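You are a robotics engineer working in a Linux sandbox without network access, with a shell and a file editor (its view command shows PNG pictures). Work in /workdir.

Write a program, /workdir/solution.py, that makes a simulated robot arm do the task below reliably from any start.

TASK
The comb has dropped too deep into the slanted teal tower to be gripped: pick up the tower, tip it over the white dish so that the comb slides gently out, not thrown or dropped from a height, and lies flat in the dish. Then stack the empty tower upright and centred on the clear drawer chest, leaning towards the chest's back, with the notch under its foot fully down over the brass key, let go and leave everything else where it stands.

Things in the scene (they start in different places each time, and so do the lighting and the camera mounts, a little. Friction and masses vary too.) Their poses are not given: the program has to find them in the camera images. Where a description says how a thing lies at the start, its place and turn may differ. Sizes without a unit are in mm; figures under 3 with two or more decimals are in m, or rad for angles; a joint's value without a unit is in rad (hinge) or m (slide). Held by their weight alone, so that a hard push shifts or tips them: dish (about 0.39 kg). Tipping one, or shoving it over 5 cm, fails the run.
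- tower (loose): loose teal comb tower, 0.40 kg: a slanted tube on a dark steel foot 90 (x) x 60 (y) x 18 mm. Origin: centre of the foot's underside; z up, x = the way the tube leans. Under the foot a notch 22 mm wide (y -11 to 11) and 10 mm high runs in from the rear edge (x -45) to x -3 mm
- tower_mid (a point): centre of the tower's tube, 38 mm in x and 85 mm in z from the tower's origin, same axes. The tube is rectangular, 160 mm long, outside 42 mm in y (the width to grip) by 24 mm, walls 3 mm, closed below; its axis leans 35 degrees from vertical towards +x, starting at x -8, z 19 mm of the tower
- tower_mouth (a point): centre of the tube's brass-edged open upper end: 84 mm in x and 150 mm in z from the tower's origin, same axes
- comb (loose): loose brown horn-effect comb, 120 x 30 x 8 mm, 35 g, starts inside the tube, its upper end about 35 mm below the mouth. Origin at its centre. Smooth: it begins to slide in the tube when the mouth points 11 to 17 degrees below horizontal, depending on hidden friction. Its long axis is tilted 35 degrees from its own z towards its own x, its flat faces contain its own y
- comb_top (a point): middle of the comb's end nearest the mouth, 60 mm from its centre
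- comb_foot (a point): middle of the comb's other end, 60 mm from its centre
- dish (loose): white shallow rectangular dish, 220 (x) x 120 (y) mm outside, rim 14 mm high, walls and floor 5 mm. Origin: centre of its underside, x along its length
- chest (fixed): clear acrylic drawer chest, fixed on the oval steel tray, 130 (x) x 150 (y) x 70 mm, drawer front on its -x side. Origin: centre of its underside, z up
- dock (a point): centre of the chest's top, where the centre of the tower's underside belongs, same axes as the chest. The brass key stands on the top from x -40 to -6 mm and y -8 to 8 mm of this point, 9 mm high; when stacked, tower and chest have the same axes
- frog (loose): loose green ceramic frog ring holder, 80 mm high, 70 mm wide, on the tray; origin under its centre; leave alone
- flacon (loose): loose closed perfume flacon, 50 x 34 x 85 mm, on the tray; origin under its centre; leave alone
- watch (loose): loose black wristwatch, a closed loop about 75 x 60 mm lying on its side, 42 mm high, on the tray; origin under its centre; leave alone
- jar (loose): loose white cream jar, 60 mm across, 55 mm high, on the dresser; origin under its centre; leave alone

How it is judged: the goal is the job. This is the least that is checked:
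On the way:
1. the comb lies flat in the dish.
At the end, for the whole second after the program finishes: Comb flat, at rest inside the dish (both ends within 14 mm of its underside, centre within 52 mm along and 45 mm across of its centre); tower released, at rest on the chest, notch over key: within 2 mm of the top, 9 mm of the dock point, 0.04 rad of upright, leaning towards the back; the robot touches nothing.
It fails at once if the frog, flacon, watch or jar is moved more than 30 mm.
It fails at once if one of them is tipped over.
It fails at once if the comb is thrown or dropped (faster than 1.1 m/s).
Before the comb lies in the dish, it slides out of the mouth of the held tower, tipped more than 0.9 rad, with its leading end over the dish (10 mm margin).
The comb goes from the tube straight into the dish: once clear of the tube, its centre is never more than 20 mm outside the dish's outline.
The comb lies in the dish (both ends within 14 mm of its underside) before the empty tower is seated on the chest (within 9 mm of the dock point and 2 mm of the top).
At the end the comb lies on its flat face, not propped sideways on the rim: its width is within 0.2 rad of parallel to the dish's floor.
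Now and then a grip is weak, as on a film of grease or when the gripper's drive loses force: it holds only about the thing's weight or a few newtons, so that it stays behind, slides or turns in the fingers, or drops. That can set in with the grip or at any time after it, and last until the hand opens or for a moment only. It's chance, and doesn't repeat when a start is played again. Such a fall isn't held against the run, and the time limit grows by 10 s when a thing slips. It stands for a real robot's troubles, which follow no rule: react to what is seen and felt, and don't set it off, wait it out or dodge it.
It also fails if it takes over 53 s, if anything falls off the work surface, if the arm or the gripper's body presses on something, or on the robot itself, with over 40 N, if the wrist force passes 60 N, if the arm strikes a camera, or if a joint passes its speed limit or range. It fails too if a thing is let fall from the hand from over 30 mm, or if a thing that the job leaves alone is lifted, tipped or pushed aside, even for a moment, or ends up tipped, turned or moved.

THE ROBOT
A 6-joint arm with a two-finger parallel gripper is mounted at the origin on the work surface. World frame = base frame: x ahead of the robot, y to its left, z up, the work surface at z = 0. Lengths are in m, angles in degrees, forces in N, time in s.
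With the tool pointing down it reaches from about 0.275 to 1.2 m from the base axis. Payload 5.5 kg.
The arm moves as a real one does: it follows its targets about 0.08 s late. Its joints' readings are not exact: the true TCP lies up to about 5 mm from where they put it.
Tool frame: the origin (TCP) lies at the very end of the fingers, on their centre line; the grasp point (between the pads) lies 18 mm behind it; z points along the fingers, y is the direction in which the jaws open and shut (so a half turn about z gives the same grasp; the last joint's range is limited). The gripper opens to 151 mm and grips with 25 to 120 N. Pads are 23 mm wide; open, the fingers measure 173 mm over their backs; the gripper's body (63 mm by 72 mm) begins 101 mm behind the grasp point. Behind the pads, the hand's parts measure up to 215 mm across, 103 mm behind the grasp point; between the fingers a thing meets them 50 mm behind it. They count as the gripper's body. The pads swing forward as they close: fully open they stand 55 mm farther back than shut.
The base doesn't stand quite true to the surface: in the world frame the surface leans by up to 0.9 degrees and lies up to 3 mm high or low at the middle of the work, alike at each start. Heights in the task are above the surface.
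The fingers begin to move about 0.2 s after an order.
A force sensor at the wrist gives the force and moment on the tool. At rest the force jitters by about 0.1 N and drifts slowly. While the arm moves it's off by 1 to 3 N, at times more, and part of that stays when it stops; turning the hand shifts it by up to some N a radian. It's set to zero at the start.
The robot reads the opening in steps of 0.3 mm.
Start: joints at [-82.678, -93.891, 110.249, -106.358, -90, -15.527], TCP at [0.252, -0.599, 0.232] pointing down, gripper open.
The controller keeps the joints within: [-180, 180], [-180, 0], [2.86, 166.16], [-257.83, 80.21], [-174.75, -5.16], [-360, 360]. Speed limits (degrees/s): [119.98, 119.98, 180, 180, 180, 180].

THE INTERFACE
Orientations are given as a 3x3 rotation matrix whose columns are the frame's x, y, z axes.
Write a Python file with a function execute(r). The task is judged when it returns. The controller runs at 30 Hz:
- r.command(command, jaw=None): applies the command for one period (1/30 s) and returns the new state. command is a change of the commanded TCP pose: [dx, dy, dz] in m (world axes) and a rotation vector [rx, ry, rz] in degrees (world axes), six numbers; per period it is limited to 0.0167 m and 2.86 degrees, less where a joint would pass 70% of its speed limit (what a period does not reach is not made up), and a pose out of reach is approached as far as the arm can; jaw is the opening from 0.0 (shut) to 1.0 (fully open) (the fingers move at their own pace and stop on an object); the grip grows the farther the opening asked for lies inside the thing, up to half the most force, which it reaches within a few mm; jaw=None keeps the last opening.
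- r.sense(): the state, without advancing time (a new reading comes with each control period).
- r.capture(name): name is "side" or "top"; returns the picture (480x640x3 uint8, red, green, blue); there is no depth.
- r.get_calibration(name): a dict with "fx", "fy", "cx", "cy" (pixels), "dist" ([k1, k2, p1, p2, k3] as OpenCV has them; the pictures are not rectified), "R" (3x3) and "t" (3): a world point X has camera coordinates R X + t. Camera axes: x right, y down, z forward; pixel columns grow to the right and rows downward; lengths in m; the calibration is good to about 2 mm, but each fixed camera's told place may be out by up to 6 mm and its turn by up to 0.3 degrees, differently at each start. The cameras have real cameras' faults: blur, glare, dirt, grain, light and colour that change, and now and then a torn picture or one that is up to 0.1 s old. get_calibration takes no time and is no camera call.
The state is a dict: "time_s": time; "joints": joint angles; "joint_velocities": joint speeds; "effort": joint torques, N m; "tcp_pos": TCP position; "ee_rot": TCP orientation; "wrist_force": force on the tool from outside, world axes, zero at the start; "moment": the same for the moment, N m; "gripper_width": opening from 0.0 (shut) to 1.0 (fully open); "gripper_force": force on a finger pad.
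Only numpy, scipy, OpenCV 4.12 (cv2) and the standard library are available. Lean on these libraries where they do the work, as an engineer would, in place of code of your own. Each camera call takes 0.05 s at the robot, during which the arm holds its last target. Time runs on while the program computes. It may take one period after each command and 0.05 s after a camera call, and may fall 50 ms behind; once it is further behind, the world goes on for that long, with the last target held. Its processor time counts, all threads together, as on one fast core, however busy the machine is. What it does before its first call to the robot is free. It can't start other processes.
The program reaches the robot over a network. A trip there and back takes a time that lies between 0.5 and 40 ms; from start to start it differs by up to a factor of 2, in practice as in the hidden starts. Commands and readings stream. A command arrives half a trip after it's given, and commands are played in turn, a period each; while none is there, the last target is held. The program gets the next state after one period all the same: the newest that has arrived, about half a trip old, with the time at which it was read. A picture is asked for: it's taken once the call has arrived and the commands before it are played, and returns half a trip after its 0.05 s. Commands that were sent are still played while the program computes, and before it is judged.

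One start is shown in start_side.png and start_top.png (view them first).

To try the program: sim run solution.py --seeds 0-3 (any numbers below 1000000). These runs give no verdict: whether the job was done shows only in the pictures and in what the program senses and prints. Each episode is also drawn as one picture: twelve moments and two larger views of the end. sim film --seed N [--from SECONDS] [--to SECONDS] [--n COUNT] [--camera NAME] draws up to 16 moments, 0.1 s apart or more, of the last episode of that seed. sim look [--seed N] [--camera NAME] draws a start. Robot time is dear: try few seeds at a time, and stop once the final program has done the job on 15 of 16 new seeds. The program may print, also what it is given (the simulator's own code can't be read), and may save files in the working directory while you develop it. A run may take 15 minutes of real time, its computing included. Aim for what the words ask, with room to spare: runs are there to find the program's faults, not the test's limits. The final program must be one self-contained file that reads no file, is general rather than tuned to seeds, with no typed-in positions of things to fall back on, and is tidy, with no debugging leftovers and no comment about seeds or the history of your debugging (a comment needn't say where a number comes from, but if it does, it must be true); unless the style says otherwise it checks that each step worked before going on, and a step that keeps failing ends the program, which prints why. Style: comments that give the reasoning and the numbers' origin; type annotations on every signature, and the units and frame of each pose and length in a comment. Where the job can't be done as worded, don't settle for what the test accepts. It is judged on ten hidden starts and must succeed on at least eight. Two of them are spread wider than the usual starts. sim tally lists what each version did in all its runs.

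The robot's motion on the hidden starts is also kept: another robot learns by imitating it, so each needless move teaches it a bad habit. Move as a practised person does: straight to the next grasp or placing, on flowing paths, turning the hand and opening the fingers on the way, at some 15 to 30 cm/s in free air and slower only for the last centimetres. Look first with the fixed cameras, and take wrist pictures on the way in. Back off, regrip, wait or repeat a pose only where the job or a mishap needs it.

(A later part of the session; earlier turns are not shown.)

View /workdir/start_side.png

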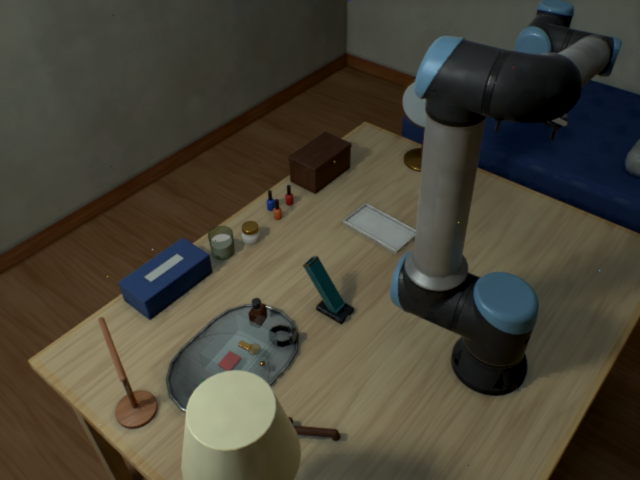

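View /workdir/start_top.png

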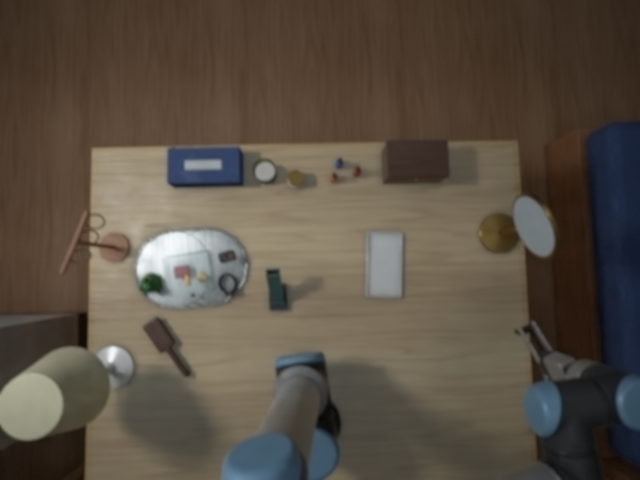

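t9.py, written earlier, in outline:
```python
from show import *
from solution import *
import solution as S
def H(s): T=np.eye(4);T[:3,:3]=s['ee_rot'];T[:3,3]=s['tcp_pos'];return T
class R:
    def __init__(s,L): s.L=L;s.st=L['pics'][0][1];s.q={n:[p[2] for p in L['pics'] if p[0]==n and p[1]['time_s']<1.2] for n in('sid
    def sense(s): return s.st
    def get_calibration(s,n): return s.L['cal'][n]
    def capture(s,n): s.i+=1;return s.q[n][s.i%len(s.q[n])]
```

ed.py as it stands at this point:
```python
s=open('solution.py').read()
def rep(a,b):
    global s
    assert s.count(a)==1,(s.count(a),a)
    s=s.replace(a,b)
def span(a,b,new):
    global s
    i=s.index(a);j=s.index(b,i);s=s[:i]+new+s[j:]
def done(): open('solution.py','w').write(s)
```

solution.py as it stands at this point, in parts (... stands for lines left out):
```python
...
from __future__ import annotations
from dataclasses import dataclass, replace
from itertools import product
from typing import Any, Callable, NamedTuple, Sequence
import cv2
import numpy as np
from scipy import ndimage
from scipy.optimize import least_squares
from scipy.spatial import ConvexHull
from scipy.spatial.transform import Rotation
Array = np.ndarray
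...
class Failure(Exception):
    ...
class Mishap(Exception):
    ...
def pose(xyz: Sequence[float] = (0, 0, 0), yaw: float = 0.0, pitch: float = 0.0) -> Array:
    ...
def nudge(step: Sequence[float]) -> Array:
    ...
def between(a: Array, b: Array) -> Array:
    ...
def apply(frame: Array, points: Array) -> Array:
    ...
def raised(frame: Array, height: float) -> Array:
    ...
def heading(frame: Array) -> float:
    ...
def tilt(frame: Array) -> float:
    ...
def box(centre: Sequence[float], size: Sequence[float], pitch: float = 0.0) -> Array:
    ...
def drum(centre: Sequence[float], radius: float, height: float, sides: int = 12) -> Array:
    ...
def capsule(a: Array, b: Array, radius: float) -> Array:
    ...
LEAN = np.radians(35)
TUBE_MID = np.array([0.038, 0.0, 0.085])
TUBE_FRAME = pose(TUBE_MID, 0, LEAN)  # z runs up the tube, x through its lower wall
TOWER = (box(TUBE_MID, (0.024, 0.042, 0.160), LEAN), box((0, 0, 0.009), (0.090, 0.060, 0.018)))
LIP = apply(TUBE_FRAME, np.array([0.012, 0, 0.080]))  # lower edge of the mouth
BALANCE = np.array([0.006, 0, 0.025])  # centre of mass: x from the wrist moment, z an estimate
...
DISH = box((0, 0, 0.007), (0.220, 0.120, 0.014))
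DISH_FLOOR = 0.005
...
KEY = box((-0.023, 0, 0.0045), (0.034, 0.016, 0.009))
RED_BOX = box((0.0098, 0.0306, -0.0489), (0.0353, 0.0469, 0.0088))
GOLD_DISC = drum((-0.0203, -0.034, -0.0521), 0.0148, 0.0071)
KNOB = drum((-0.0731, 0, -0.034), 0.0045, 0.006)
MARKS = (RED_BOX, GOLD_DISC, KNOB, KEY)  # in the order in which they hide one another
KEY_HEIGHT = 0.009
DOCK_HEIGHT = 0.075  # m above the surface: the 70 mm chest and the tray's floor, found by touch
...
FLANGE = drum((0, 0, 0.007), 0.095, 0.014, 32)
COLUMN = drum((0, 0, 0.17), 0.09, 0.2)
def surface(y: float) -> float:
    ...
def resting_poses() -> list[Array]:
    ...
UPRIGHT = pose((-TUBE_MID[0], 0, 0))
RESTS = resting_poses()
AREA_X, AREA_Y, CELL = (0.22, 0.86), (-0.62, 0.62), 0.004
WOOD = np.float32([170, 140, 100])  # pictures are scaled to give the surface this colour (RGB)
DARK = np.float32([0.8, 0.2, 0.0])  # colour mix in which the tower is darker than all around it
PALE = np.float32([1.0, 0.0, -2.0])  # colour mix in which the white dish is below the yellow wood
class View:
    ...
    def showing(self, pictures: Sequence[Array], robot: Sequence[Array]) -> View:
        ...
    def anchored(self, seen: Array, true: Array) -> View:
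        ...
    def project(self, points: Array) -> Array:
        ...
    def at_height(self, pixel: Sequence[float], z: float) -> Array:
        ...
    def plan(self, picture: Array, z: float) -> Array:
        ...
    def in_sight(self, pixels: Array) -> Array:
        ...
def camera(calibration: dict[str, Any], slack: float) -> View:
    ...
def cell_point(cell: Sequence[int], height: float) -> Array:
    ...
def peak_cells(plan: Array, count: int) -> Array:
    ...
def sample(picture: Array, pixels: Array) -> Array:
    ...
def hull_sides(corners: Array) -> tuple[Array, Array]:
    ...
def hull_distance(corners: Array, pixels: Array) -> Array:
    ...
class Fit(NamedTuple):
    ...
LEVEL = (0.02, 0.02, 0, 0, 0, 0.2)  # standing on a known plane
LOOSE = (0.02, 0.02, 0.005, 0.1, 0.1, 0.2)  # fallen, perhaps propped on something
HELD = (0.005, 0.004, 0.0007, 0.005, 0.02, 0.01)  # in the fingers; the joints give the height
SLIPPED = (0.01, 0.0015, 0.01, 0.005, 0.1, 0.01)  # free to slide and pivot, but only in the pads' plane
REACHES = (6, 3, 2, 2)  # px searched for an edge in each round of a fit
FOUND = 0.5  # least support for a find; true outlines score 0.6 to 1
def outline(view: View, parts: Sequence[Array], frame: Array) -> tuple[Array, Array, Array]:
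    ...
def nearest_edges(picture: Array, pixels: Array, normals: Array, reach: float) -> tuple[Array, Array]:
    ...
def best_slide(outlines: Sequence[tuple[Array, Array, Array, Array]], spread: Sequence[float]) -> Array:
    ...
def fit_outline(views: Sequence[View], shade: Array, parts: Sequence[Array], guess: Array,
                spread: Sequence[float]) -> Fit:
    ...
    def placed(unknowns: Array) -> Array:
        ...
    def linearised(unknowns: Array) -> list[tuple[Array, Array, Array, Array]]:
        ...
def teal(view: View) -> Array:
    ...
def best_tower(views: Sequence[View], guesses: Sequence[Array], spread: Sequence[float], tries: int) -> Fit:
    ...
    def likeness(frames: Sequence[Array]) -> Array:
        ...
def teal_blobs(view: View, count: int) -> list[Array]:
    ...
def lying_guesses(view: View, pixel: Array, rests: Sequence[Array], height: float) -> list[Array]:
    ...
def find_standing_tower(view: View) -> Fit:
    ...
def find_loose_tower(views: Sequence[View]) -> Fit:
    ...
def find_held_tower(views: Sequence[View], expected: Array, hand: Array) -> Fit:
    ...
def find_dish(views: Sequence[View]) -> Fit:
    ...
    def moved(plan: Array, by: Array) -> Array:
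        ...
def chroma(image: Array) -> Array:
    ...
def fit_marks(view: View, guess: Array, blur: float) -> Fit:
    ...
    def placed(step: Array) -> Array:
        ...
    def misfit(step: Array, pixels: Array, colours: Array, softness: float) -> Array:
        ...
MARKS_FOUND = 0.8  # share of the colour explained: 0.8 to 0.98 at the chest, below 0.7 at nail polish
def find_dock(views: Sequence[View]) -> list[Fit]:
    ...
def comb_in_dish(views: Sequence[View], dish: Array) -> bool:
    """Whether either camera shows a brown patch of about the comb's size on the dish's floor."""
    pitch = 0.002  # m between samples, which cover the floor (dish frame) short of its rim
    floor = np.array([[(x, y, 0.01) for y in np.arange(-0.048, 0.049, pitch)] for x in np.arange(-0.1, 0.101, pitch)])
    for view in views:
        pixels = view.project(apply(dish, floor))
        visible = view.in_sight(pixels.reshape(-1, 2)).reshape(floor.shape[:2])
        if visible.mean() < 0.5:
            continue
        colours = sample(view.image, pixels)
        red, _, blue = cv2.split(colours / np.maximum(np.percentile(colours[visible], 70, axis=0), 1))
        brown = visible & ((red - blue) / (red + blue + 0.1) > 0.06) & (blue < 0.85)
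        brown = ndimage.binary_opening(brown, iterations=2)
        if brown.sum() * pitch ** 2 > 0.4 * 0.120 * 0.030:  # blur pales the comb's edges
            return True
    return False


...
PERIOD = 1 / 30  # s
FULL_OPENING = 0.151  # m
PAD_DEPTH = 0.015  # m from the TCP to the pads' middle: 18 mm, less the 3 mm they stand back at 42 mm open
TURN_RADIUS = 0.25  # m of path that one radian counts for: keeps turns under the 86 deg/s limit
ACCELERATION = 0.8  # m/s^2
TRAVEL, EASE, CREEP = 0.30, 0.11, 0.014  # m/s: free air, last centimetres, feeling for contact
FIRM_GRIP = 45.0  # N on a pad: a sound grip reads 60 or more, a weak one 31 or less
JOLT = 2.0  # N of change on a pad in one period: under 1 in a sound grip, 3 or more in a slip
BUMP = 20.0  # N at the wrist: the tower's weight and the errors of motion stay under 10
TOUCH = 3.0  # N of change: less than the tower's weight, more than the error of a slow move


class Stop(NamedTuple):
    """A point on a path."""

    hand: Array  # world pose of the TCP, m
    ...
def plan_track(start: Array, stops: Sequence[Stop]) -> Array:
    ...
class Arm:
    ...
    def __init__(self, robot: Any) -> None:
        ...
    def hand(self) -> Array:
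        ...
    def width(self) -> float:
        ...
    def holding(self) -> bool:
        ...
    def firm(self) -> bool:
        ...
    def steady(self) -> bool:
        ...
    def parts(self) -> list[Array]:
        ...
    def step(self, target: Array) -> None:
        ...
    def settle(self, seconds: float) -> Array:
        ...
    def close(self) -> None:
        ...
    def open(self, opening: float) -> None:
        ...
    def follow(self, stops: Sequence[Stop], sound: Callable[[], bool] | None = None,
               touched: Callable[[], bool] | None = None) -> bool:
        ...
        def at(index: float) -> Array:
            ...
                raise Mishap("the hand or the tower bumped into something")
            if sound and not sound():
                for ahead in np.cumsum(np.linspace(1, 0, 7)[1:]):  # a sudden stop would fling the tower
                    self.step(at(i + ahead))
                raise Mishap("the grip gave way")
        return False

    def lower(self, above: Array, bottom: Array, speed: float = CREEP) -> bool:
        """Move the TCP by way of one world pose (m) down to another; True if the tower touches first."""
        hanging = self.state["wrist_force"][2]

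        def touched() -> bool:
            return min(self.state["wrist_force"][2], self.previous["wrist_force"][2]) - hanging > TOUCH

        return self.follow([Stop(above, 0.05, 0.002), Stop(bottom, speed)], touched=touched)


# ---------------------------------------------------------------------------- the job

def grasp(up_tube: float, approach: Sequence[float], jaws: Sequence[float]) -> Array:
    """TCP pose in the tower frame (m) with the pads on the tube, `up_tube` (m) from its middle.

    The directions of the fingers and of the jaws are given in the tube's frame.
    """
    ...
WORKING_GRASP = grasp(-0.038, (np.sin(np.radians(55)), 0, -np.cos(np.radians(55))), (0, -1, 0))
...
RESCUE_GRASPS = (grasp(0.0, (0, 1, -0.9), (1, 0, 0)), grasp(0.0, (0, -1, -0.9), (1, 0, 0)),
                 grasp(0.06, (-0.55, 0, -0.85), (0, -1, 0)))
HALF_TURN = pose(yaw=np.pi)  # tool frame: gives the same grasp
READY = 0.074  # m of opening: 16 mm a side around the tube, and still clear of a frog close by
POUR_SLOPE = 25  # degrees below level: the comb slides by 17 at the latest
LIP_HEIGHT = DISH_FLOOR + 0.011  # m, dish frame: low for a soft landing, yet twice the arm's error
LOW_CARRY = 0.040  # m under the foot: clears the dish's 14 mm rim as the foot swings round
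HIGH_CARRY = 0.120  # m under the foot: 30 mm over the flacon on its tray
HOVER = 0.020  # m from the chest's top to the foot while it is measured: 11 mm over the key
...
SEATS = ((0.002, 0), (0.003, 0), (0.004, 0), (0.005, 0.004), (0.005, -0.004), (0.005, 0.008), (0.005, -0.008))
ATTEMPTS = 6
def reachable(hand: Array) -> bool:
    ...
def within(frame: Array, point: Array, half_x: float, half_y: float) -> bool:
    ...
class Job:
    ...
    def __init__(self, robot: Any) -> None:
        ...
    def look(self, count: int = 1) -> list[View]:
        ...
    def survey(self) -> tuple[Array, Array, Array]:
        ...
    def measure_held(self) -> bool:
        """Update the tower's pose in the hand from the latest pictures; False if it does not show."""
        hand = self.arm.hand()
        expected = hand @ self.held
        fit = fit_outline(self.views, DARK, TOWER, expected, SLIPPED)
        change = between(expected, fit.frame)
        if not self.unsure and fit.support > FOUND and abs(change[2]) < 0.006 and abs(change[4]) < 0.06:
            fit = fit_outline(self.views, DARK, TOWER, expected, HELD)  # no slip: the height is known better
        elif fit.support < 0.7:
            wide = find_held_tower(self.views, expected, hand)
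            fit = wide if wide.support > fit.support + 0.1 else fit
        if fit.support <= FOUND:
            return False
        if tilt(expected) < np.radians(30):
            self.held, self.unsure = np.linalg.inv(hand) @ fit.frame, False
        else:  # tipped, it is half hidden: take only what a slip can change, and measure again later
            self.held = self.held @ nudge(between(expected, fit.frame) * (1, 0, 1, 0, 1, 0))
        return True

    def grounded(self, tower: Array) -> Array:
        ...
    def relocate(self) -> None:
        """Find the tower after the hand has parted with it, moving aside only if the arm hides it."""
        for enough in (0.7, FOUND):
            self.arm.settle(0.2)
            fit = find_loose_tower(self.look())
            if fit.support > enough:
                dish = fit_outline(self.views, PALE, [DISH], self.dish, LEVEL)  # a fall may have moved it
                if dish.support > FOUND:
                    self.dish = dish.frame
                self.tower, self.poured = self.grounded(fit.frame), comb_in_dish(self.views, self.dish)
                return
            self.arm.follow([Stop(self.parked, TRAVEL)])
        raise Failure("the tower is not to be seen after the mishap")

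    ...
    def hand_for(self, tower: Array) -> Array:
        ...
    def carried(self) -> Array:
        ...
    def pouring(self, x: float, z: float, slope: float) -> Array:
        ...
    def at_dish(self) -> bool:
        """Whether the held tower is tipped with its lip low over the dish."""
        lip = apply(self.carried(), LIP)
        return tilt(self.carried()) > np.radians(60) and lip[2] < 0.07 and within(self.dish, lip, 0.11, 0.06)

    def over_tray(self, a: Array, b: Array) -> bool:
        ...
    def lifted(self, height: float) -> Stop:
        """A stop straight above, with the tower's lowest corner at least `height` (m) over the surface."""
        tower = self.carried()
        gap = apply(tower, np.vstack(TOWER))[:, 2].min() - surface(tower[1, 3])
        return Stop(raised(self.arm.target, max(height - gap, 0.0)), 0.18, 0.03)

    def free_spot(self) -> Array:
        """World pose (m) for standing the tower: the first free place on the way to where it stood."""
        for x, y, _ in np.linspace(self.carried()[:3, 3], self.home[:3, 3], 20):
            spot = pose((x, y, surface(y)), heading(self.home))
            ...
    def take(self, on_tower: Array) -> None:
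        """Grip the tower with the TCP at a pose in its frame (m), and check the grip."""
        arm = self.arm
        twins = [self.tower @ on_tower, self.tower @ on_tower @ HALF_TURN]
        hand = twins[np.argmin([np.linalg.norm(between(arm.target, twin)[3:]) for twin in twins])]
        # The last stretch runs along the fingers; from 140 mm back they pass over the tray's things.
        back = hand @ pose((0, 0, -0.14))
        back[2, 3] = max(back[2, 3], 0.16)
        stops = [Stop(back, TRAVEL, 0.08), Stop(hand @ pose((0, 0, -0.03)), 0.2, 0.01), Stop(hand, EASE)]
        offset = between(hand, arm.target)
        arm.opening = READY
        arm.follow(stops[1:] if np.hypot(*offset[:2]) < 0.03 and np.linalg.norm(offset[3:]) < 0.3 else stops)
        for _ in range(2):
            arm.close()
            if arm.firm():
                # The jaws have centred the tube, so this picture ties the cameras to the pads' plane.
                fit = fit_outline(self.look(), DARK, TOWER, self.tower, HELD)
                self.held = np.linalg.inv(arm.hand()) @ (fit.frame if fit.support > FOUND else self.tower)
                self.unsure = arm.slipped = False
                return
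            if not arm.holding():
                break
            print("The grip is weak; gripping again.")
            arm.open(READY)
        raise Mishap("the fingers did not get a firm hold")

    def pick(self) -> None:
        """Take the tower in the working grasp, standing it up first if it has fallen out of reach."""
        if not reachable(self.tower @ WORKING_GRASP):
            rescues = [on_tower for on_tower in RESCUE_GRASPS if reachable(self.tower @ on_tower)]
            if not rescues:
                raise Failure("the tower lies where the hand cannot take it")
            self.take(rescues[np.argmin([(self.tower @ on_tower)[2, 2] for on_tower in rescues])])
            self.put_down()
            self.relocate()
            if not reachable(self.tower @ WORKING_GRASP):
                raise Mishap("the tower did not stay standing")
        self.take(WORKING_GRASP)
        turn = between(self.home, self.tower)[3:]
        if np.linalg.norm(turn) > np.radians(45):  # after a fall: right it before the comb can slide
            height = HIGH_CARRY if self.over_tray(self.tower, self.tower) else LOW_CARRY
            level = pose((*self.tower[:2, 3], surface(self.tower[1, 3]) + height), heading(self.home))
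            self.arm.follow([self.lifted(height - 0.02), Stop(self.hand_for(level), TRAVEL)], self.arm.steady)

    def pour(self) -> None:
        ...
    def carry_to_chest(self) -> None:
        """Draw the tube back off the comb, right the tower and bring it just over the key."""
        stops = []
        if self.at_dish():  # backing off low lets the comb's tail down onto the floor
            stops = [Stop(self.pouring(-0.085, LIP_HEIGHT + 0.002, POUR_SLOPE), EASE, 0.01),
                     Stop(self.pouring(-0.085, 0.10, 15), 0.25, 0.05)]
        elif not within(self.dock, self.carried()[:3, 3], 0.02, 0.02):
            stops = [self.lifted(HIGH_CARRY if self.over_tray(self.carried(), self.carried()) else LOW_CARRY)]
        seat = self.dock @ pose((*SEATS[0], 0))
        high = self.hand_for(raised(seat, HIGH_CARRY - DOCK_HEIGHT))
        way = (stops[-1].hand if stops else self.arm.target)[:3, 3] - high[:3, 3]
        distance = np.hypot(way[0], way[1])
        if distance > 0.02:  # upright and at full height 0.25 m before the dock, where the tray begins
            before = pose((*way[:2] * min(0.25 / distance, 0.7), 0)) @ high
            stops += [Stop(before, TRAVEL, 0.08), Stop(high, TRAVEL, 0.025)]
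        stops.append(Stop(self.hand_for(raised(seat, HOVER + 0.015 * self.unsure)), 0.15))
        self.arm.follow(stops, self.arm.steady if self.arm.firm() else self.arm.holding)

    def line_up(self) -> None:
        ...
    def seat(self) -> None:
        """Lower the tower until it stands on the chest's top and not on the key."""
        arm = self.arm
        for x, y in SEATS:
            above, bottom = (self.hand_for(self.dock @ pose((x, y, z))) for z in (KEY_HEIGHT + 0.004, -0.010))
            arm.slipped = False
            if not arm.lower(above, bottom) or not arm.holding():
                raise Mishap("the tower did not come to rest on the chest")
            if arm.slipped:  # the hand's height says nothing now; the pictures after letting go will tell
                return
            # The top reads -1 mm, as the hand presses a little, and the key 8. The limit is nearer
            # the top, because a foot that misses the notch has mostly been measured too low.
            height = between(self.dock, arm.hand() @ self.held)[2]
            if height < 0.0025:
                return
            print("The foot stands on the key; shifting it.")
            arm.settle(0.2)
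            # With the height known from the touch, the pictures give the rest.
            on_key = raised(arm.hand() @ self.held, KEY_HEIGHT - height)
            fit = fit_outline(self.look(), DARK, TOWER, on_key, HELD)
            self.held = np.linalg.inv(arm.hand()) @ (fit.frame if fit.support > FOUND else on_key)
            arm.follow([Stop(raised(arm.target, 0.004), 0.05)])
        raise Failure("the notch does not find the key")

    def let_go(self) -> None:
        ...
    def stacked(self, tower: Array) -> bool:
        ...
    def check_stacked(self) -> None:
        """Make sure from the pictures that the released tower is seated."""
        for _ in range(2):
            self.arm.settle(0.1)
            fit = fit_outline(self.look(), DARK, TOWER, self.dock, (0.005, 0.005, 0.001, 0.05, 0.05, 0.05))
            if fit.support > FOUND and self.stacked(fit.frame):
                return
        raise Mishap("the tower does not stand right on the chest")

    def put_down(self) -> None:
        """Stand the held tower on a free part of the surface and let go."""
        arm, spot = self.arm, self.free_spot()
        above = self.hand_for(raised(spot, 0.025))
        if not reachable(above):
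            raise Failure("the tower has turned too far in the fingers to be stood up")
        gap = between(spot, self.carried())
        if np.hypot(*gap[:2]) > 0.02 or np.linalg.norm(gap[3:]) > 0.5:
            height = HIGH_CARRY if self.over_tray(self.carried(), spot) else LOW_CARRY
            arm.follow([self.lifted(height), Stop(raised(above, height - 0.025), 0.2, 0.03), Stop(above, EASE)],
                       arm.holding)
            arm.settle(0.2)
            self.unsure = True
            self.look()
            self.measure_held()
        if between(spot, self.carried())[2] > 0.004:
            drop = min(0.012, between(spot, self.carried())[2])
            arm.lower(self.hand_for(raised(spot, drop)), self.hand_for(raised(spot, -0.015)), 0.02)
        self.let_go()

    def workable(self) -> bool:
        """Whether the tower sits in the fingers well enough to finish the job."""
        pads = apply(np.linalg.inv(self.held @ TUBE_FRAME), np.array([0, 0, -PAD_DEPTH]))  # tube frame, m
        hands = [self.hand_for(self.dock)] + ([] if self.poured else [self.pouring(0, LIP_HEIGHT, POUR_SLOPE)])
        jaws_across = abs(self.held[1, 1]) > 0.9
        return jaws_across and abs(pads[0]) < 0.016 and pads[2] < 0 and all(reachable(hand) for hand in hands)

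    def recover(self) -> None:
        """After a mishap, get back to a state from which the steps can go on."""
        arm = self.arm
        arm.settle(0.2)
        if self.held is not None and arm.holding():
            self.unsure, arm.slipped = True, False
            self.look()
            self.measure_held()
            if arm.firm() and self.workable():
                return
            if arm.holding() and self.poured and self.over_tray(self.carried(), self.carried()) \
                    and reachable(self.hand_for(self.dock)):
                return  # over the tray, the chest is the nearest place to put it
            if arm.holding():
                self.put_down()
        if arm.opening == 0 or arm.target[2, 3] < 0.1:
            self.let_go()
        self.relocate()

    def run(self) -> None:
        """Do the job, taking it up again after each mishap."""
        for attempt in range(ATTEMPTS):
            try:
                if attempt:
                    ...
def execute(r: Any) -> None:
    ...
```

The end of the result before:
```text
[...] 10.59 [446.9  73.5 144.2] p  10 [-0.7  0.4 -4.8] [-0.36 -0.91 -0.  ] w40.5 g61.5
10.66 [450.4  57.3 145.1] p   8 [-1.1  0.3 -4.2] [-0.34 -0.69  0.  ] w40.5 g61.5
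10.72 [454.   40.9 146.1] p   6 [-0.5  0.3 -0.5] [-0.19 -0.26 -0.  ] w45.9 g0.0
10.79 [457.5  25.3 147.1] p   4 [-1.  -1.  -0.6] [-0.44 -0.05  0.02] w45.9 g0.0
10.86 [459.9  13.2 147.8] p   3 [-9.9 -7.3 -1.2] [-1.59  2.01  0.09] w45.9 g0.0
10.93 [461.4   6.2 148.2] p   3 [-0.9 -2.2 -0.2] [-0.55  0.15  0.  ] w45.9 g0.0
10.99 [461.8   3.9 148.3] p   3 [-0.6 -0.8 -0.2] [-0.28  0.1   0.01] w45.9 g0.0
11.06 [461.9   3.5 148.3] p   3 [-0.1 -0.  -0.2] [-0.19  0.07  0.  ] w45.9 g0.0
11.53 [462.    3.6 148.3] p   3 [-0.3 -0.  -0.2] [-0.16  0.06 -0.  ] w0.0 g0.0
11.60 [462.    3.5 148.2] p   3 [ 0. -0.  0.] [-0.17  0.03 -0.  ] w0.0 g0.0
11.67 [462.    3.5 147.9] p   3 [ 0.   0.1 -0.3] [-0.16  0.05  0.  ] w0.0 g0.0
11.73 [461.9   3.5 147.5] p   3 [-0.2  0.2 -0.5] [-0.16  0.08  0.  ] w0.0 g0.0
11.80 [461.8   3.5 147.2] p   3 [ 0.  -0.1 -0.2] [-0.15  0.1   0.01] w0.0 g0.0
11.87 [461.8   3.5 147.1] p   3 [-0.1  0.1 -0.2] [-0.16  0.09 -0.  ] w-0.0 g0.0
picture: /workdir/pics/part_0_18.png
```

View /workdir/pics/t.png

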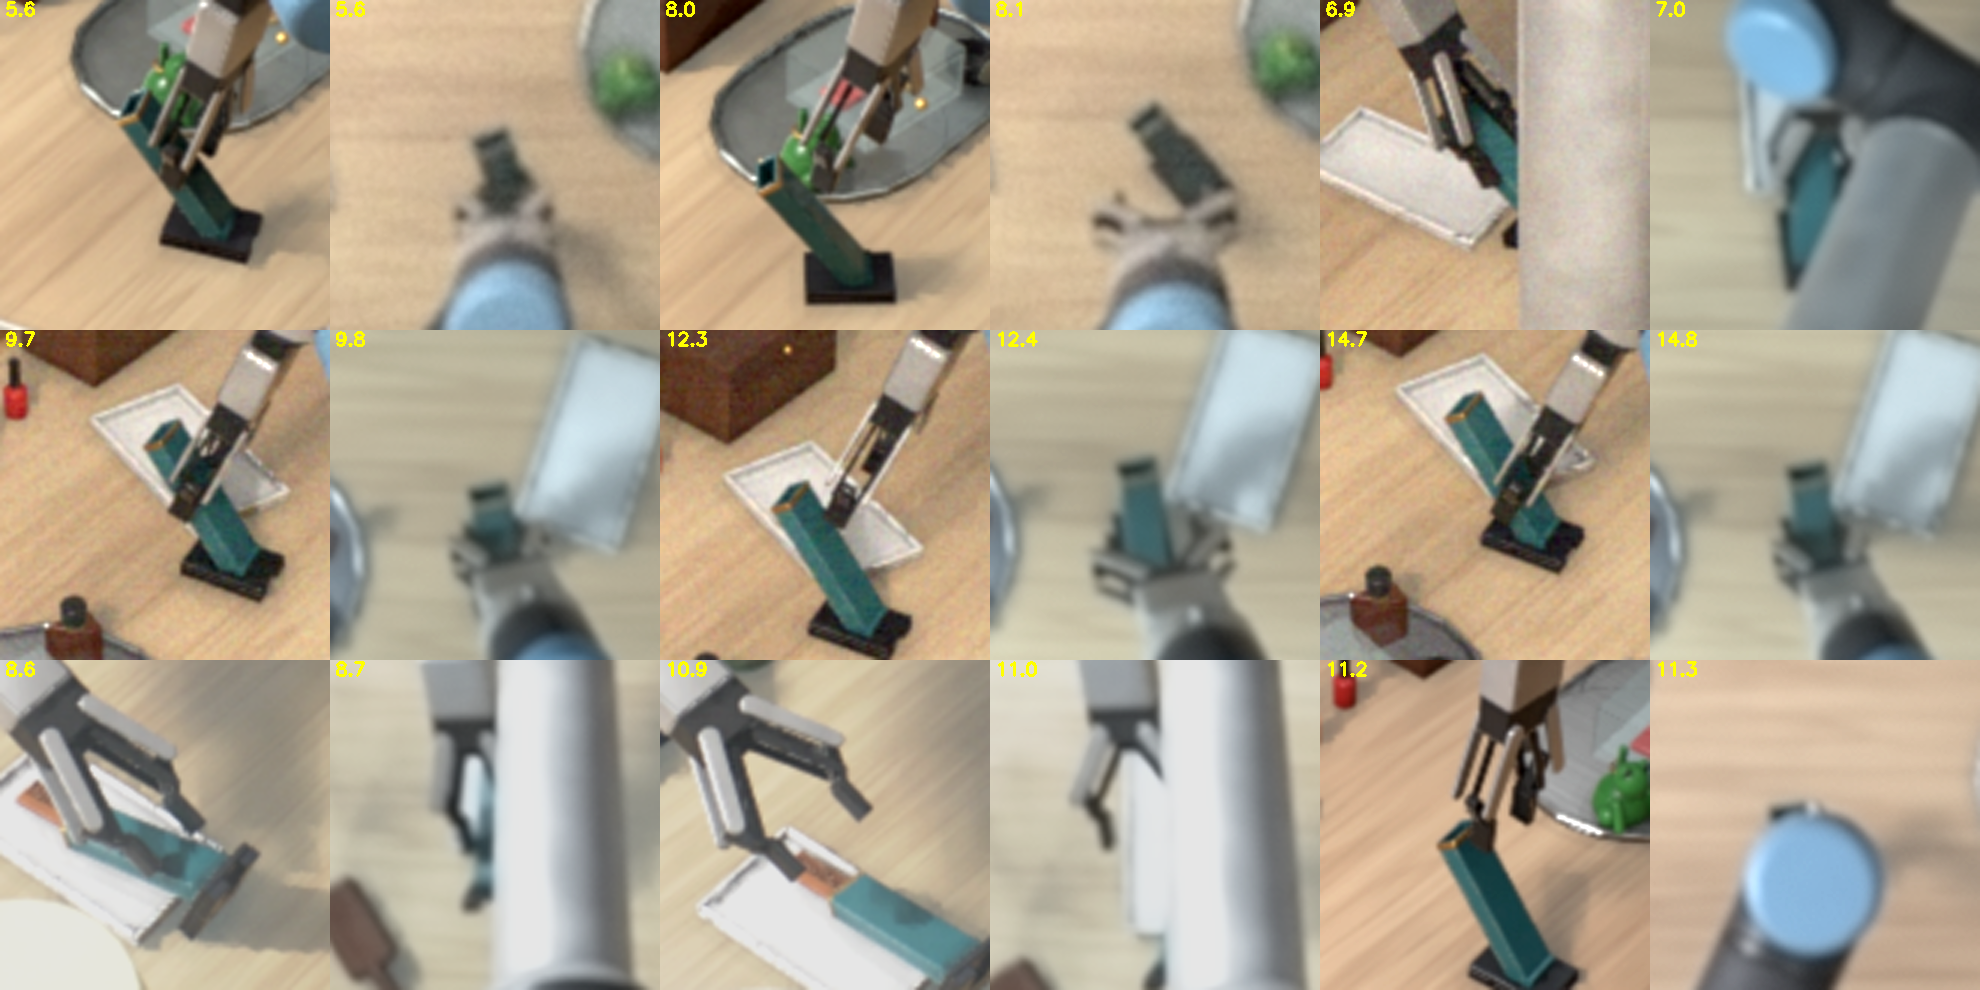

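```bash
cd /workdir; cat > t12.py <<'E'
from t9 import *
L=run('data/r1799218628.25.pkl');j=Job(R(L));ims=[]
U=np.array([1000]*3+[57.3]*3)
for i in range(4,len(L['pics']),2):
    V=at(j,L,i);d=fit_outline(V,PALE,[DISH],j.dish,LEVEL)
    print(round(L['pics'][i][1]['time_s'],1),between(j.dish,d.frame)*U,round(d.support,2),[comb_in_dish([v],j.dish) for v in V],[comb_in_dish([v],d.frame) for v in V])
    for v in V:
        g=np.stack(np.meshgrid(np.arange(-.12,.12,.002),np.arange(-.07,.07,.002),[.01],indexing='ij'),-1)[:,:,0]
        px=v.project(apply(j.dish,g));im=sample(v.image,px);im[...,1]*=np.where(v.in_sight(px.reshape(-1,2)),1,.6).reshape(px.shape[:2]);ims.append(cv2.resize(im.clip(0,255).astype(np.uint8),None,fx=2,fy=2))
save('t',tile(ims,12))
E
python3 t12.py
```

View /workdir/pics/t.png

View /workdir/pics/part_0_18.png

```text
4.8 [0.2 0.4 0.  0.  0.  0.5] 0.73 [False, False] [False, False]
6.9 [-0.4  1.1  0.   0.   0.  -0.5] 0.92 [False, False] [False, False]
9.7 [ 0.4 16.5  0.   0.   0.  -6.8] 0.19 [False, True] [False, True]
12.3 [  0.8  33.9   0.    0.    0.  -12.7] 0.22 [False, True] [False, False]
14.7 [ 3.4 15.7  0.   0.   0.  -5.9] 0.15 [False, True] [False, True]
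17.1 [ 26.3  30.2   0.    0.    0.  -21.9] 0.46 [False, True] [False, True]
19.8 [-6.6 18.2  0.   0.   0.  -5.4] 0.15 [False, True] [False, True]
20.1 [18.6 17.8  0.   0.   0.  -8.8] 0.14 [False, True] [False, True]
20.7 [ 2.5 16.4  0.   0.   0.  -5.4] 0.15 [False, True] [False, True]
22.8 [18.6 26.3  0.   0.   0.  -3.3] 0.11 [False, True] [True, True]
23.9 [ 28.6  29.4   0.    0.    0.  -22.1] 0.46 [False, True] [False, True]
26.6 [32.5 16.9  0.   0.   0.  -7.3] 0.16 [False, True] [False, True]
```

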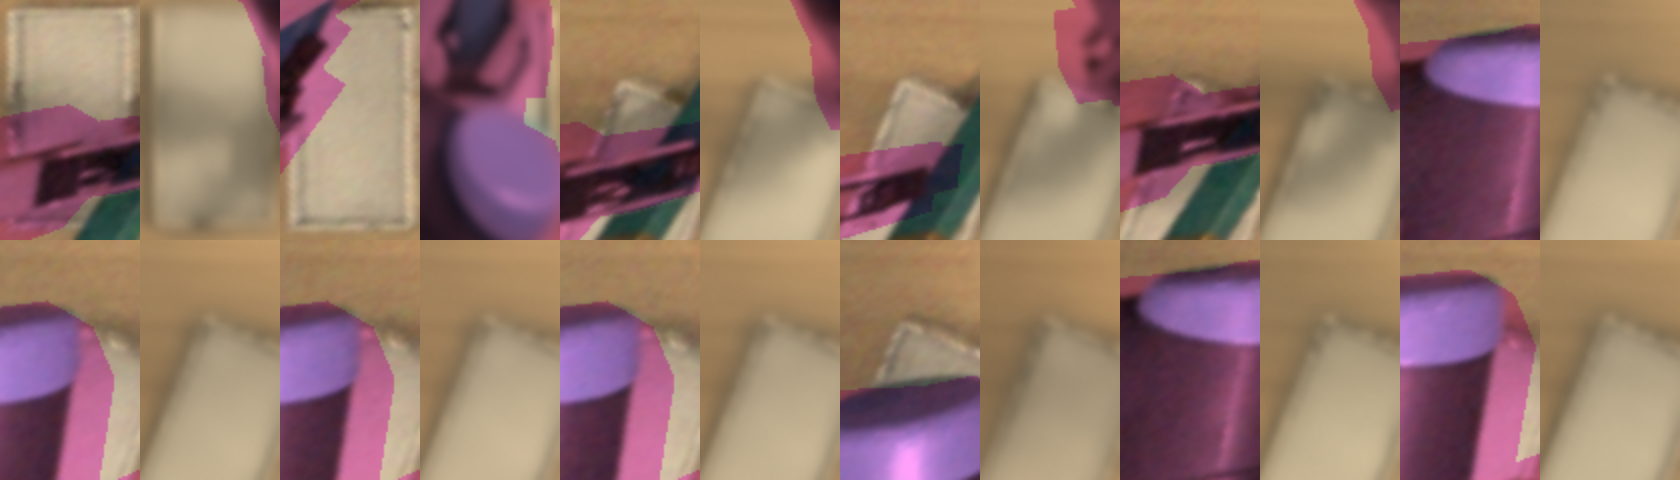

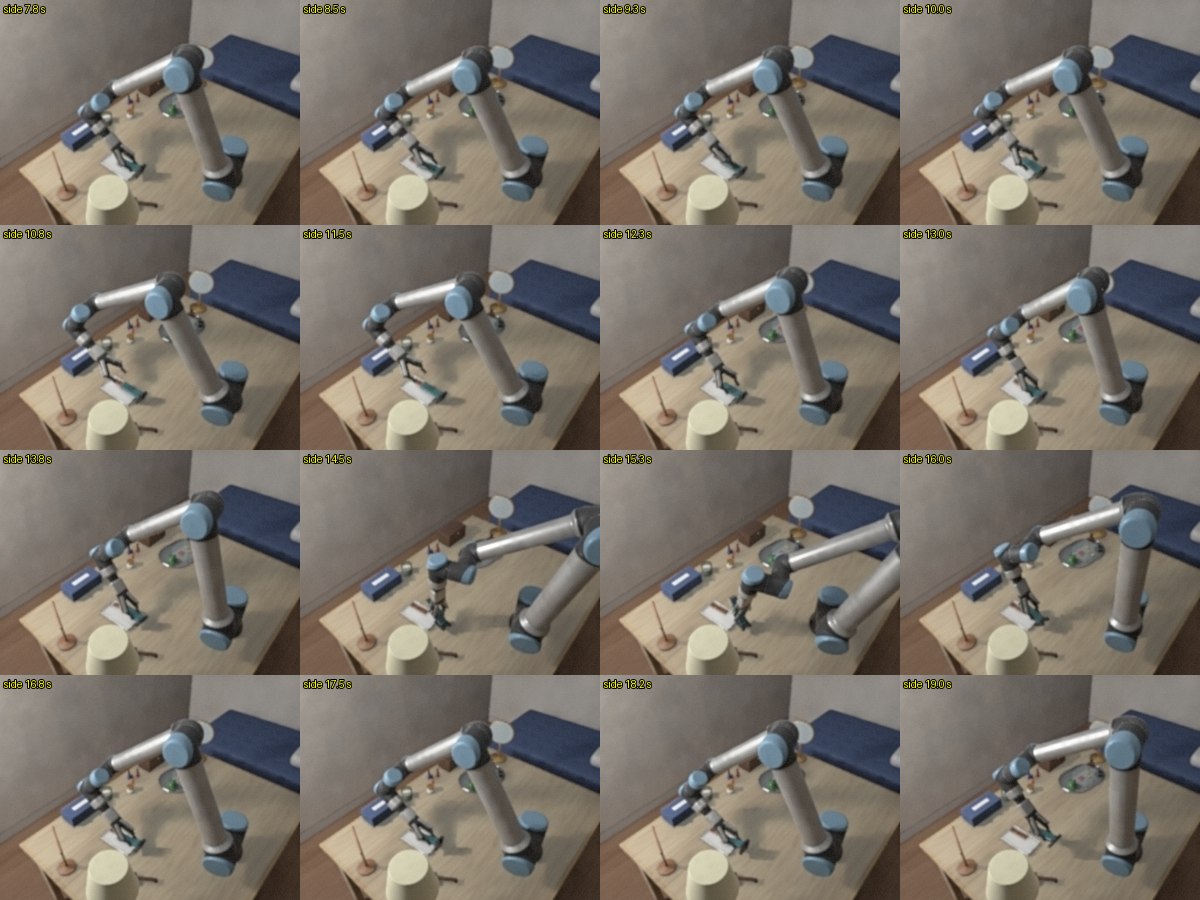

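```bash
cd /workdir; python3 - <<'E'
from ed import *
rep('''        brown = ndimage.binary_opening(brown, iterations=2)
        if brown.sum() * pitch ** 2 > 0.4 * 0.120 * 0.030:  # blur pales the comb's edges
            return True
''','''        patches = cv2.findContours(ndimage.binary_opening(brown, iterations=2).astype(np.uint8),
                                   cv2.RETR_EXTERNAL, cv2.CHAIN_APPROX_SIMPLE)[0]
        for patch in patches:
            width, length = np.sort(cv2.minAreaRect(patch)[1]) * pitch
            if 0.014 < width < 0.048 and 0.085 < length < 0.140:  # 30 x 120 mm, give or take the blur
                return True
''')
rep("a brown patch of about the comb's size on","a brown patch of the comb's shape on")
rep("abs(change[2]) < 0.006 and","abs(change[2]) < 0.012 and")
rep('''                if dish.support > FOUND:
                    self.dish = dish.frame
''','''                dish = dish if dish.support > FOUND else find_dish(self.views)
                if dish.support > FOUND:
                    self.dish = dish.frame
''')
rep('''        """Whether the held tower is tipped with its lip low over the dish."""
        lip = apply(self.carried(), LIP)
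        return tilt(self.carried()) > np.radians(60) and lip[2] < 0.07 and within(self.dish, lip, 0.11, 0.06)
''','''        """Whether the held tower is tipped along the dish with its lip low over it."""
        tower = self.carried()
        lip = apply(tower, LIP)
        along = tower[:3, 1] @ self.dish[:3, 1] > np.cos(np.radians(30))
        return along and tilt(tower) > np.radians(60) and lip[2] < 0.07 and within(self.dish, lip, 0.11, 0.06)
''')
rep('''        tower = self.carried()
        gap = apply(tower, np.vstack(TOWER))[:, 2].min() - surface(tower[1, 3])
        return Stop(raised(self.arm.target, max(height - gap, 0.0)), 0.18, 0.03)
''','''        tower = self.carried()
        gap = apply(tower, np.vstack(TOWER))[:, 2].min() - surface(tower[1, 3])
        return Stop(raised(self.arm.target, max(height + self.doubt() - gap, 0.0)), 0.18, 0.03)

    def doubt(self) -> float:
        """Extra height (m) to keep while the tower may hang lower than was last measured."""
        return 0.03 if self.unsure else 0.0
''')
rep('''            if not (within(self.dish, spot[:3, 3], 0.18, 0.13) or within(self.dock, spot[:3, 3], 0.20, 0.27)) \\
                    and np.linalg.norm(spot[:2, 3] - self.home[:2, 3]) < 0.15 and reachable(spot @ WORKING_GRASP):
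''','''            taken = within(self.dish, spot[:3, 3], 0.18, 0.13) or within(self.dock, spot[:3, 3], 0.20, 0.27)
            if not taken and reachable(spot @ WORKING_GRASP):
''')
rep('''        for _ in range(2):
            arm.close()
''','''        for _ in range(2):
            arm.close()
''')
rep('''        turn = between(self.home, self.tower)[3:]
        if np.linalg.norm(turn) > np.radians(45):  # after a fall: right it before the comb can slide
''','''        fallen = np.linalg.norm(between(self.home, self.tower)[3:]) > np.radians(45)
        if fallen and not self.at_dish():  # right it on the spot, so that the comb stays in
''')
rep("seat, HIGH_CARRY - DOCK_HEIGHT))","seat, HIGH_CARRY - DOCK_HEIGHT + self.doubt()))")
rep("HOVER + 0.015 * self.unsure","HOVER + self.doubt()")
rep("Stop(self.pouring(-0.085, 0.10, 15), 0.25, 0.05)","Stop(self.pouring(-0.085, 0.10 + self.doubt(), 15), 0.25, 0.05)")
# lowering: brisk only over a gap that is known
span("    def lower(self","# ---------------------------------------------------------------------------- the job",'''    def lower(self, above: Array, bottom: Array, gap_known: bool) -> bool:
        """Move the TCP by way of one world pose (m) down to another; True if the tower touches first."""
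        hanging = self.state["wrist_force"][2]

        def touched() -> bool:
            return min(self.state["wrist_force"][2], self.previous["wrist_force"][2]) - hanging > TOUCH

        return self.follow([Stop(above, 0.05 if gap_known else CREEP, 0.002), Stop(bottom, CREEP)], touched=touched)


''')
rep("arm.lower(above, bottom) or","arm.lower(above, bottom, not self.unsure) or")
span("    def put_down(","    def workable(",'''    def present(self) -> None:
        """Hold the tower upright over a free part of the surface and measure it there."""
        spot = self.free_spot()
        height = HIGH_CARRY if self.over_tray(self.carried(), spot) else LOW_CARRY
        above = self.hand_for(raised(spot, height + self.doubt()))
        if not reachable(above):
            raise Failure("the tower has turned too far in the fingers to be stood up")
        self.arm.follow([self.lifted(height), Stop(above, 0.25)], self.arm.holding)
        self.remeasure()

    def remeasure(self) -> bool:
        """Stand still and find how the tower has come to sit in the fingers."""
        self.arm.settle(0.2)
        self.unsure, self.arm.slipped = True, False
        self.look()
        return self.measure_held()

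    def put_down(self) -> None:
        """Stand the held tower on a free part of the surface and let go."""
        gap = between(self.free_spot(), self.carried())
        if np.hypot(*gap[:2]) > 0.02 or tilt(self.carried()) > 0.5:
            self.present()
        x, y, z = self.carried()[:3, 3]
        spot = pose((x, y, surface(y)), heading(self.carried()))
        above = raised(spot, min(0.015, z - surface(y)))
        # Should it touch nothing, the tower has stayed behind, and opening is right all the same.
        self.arm.lower(self.hand_for(above), self.hand_for(raised(spot, -0.015)), not self.unsure and self.arm.firm())
        self.let_go()

''')
span("    def recover(","    def run(",'''    def recover(self) -> None:
        """After a mishap, get back to a state from which the steps can go on."""
        arm = self.arm
        load = -arm.settle(0.1)[2]  # N
        # A tower that no longer hangs on the wrist rests on something, and would be dragged.
        if self.held is not None and arm.holding() and load > HANGING:
            seen = self.remeasure()
            if not seen and not self.poured and not self.at_dish():
                self.present()  # the way to the dish is too low to take blind
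            if arm.firm() and self.workable():
                return
            if self.poured and self.over_tray(self.carried(), self.carried()) and reachable(self.hand_for(self.dock)):
                return  # over the tray, the chest is the nearest place to put it
            self.put_down()
        elif arm.opening == 0 or arm.target[2, 3] < 0.1:
            self.let_go()
        self.relocate()

''')
rep("TOUCH = 3.0","HANGING = 1.8  # N: half the tower's weight\nTOUCH = 3.0")
done()
E
cat > t13.py <<'E'
# offline: planned paths on random layouts, clearance and joint checks
from solution import *
import solution as S, kin
rng=np.random.default_rng(0)
class Rb:
    def __init__(s):
        s.T=kin.fk([-82.678,-93.891,110.249,-106.358,-90,-15.527])@pose((0,0,.2825),-np.pi/2);s.log=[];s.j=1
    def sense(s): return dict(tcp_pos=s.T[:3,3].copy(),ee_rot=s.T[:3,:3].copy(),wrist_force=np.zeros(3),gripper_width=.27,gripper_force=61.,time_s=0)
    def command(s,c,j):
        s.T[:3,3]+=c[:3];s.T[:3,:3]=Rotation.from_rotvec(c[3:],degrees=True).as_matrix()@s.T[:3,:3];s.log.append((s.T.copy(),c));return s.sense()
def ik(T):
    W=T[:3,3]-.399*T[:3,2];r=np.hypot(*W[:2]);q1=np.arctan2(W[1],W[0])-np.arcsin(.17415/r);l=np.array([-np.sin(q1),np.cos(q1),0]);u=np.array([np.cos(q1),np.sin(q1),0])
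    n=np.cross(T[:3,2],l);n/=np.linalg.norm(n);w=W-.17415*l-.11985*n
    return q1,r,np.linalg.norm(w-[0,0,.1807])
pts=np.vstack([np.linspace(p[a],p[b],12) for p in TOWER for a in range(8) for b in range(a) if bin(a^b).count('1')==1])
res=[]
for k in range(150):
    sg=rng.choice([-1,1]);j=Job.__new__(Job);r=Rb();j.arm=Arm(r);j.arm.opening=0
    def P(x,y,z,yaw): y=rng.uniform(*y);return pose((rng.uniform(*x),y,surface(y)+z),np.radians(rng.uniform(-yaw,yaw)))
    j.dish=P((.47,.68),sorted((sg*.15,sg*.38)),0,28);j.dock=P((.45,.64),sorted((-sg*.16,-sg*.41)),.075,20);j.tower=j.home=P((.40,.62),(-.15,.15),0,35)
    if within(j.dish,j.tower[:3,3],.17,.12) or within(j.dock,j.tower[:3,3],.16,.225): continue
    j.held=np.linalg.inv(WORKING_GRASP);j.unsure=False;j.pours=0;j.look=lambda:[];j.arm.close=lambda:setattr(j.arm,'opening',0)
    j.take(WORKING_GRASP);a=len(r.log);j.pour();b=len(r.log);j.carry_to_chest()
    cd=ct=cs=cf=1
    for i,(T,c) in enumerate(r.log):
        if i<a:
            f=apply(np.linalg.inv(j.dock),apply(T,box((0,0,-.05),(.03,.15,.1))));m=(abs(f[:,0])<.09)&(abs(f[:,1])<.16)
            if m.any() and i<a-25: cf=min(cf,(f[m,2]+.075-.09).min())
            continue
        X=apply(T@j.held,pts);d=apply(np.linalg.inv(j.dish),X)
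        m=(abs(d[:,0])<.115)&(abs(d[:,1])<.065)&~((abs(d[:,0])<.1)&(abs(d[:,1])<.05))
        if m.any(): cd=min(cd,d[m,2].min()-.014)
        if i>a+20: cs=min(cs,d[:,2].min())
        d=apply(np.linalg.inv(j.dock),X);m=(abs(d[:,0])<.08)&(abs(d[:,1])<.155)&(abs(d[:,1])>.07)
        if m.any(): ct=min(ct,d[m,2].min()+.075-.09)
    Q=np.array([ik(T) for T,c in r.log]);C=np.array([c for T,c in r.log])
    res.append([cd*1000,cs*1000,ct*1000,cf*1000,Q[:,1].min()*1000,Q[:,2].min()*1000,np.degrees(abs(np.diff(Q[:,0])).max())*30,np.linalg.norm(C[:,3:],axis=1).max(),len(C)/30,j.tower[0,3]*1000])
res=np.array(res);np.set_printoptions(precision=1,suppress=True,linewidth=200)
print('rim, surface, tray items, fingers/tray, wrist r, shoulder dist, q1 speed, rot/step, time');print(len(res));print(np.percentile(res,[0,5,50,95,100],axis=0))
E
python3 t13.py
```

```text
rim, surface, tray items, fingers/tray, wrist r, shoulder dist, q1 speed, rot/step, time
95
[[  16.7   16.    28.9   60.   241.8  229.3   34.3    1.3    9.9  400.6]
 [  17.5   16.    29.2   83.   252.   238.9   37.6    1.4   10.1  403.2]
 [  17.5   16.    29.8 1000.   345.   331.    49.3    1.6   10.8  519.1]
 [  17.5   16.    29.9 1000.   423.3  401.3   69.7    2.    11.6  612.7]
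 [  17.5   16.    30.  1000.   440.7  422.3   83.9    2.3   11.8  619.9]]
```

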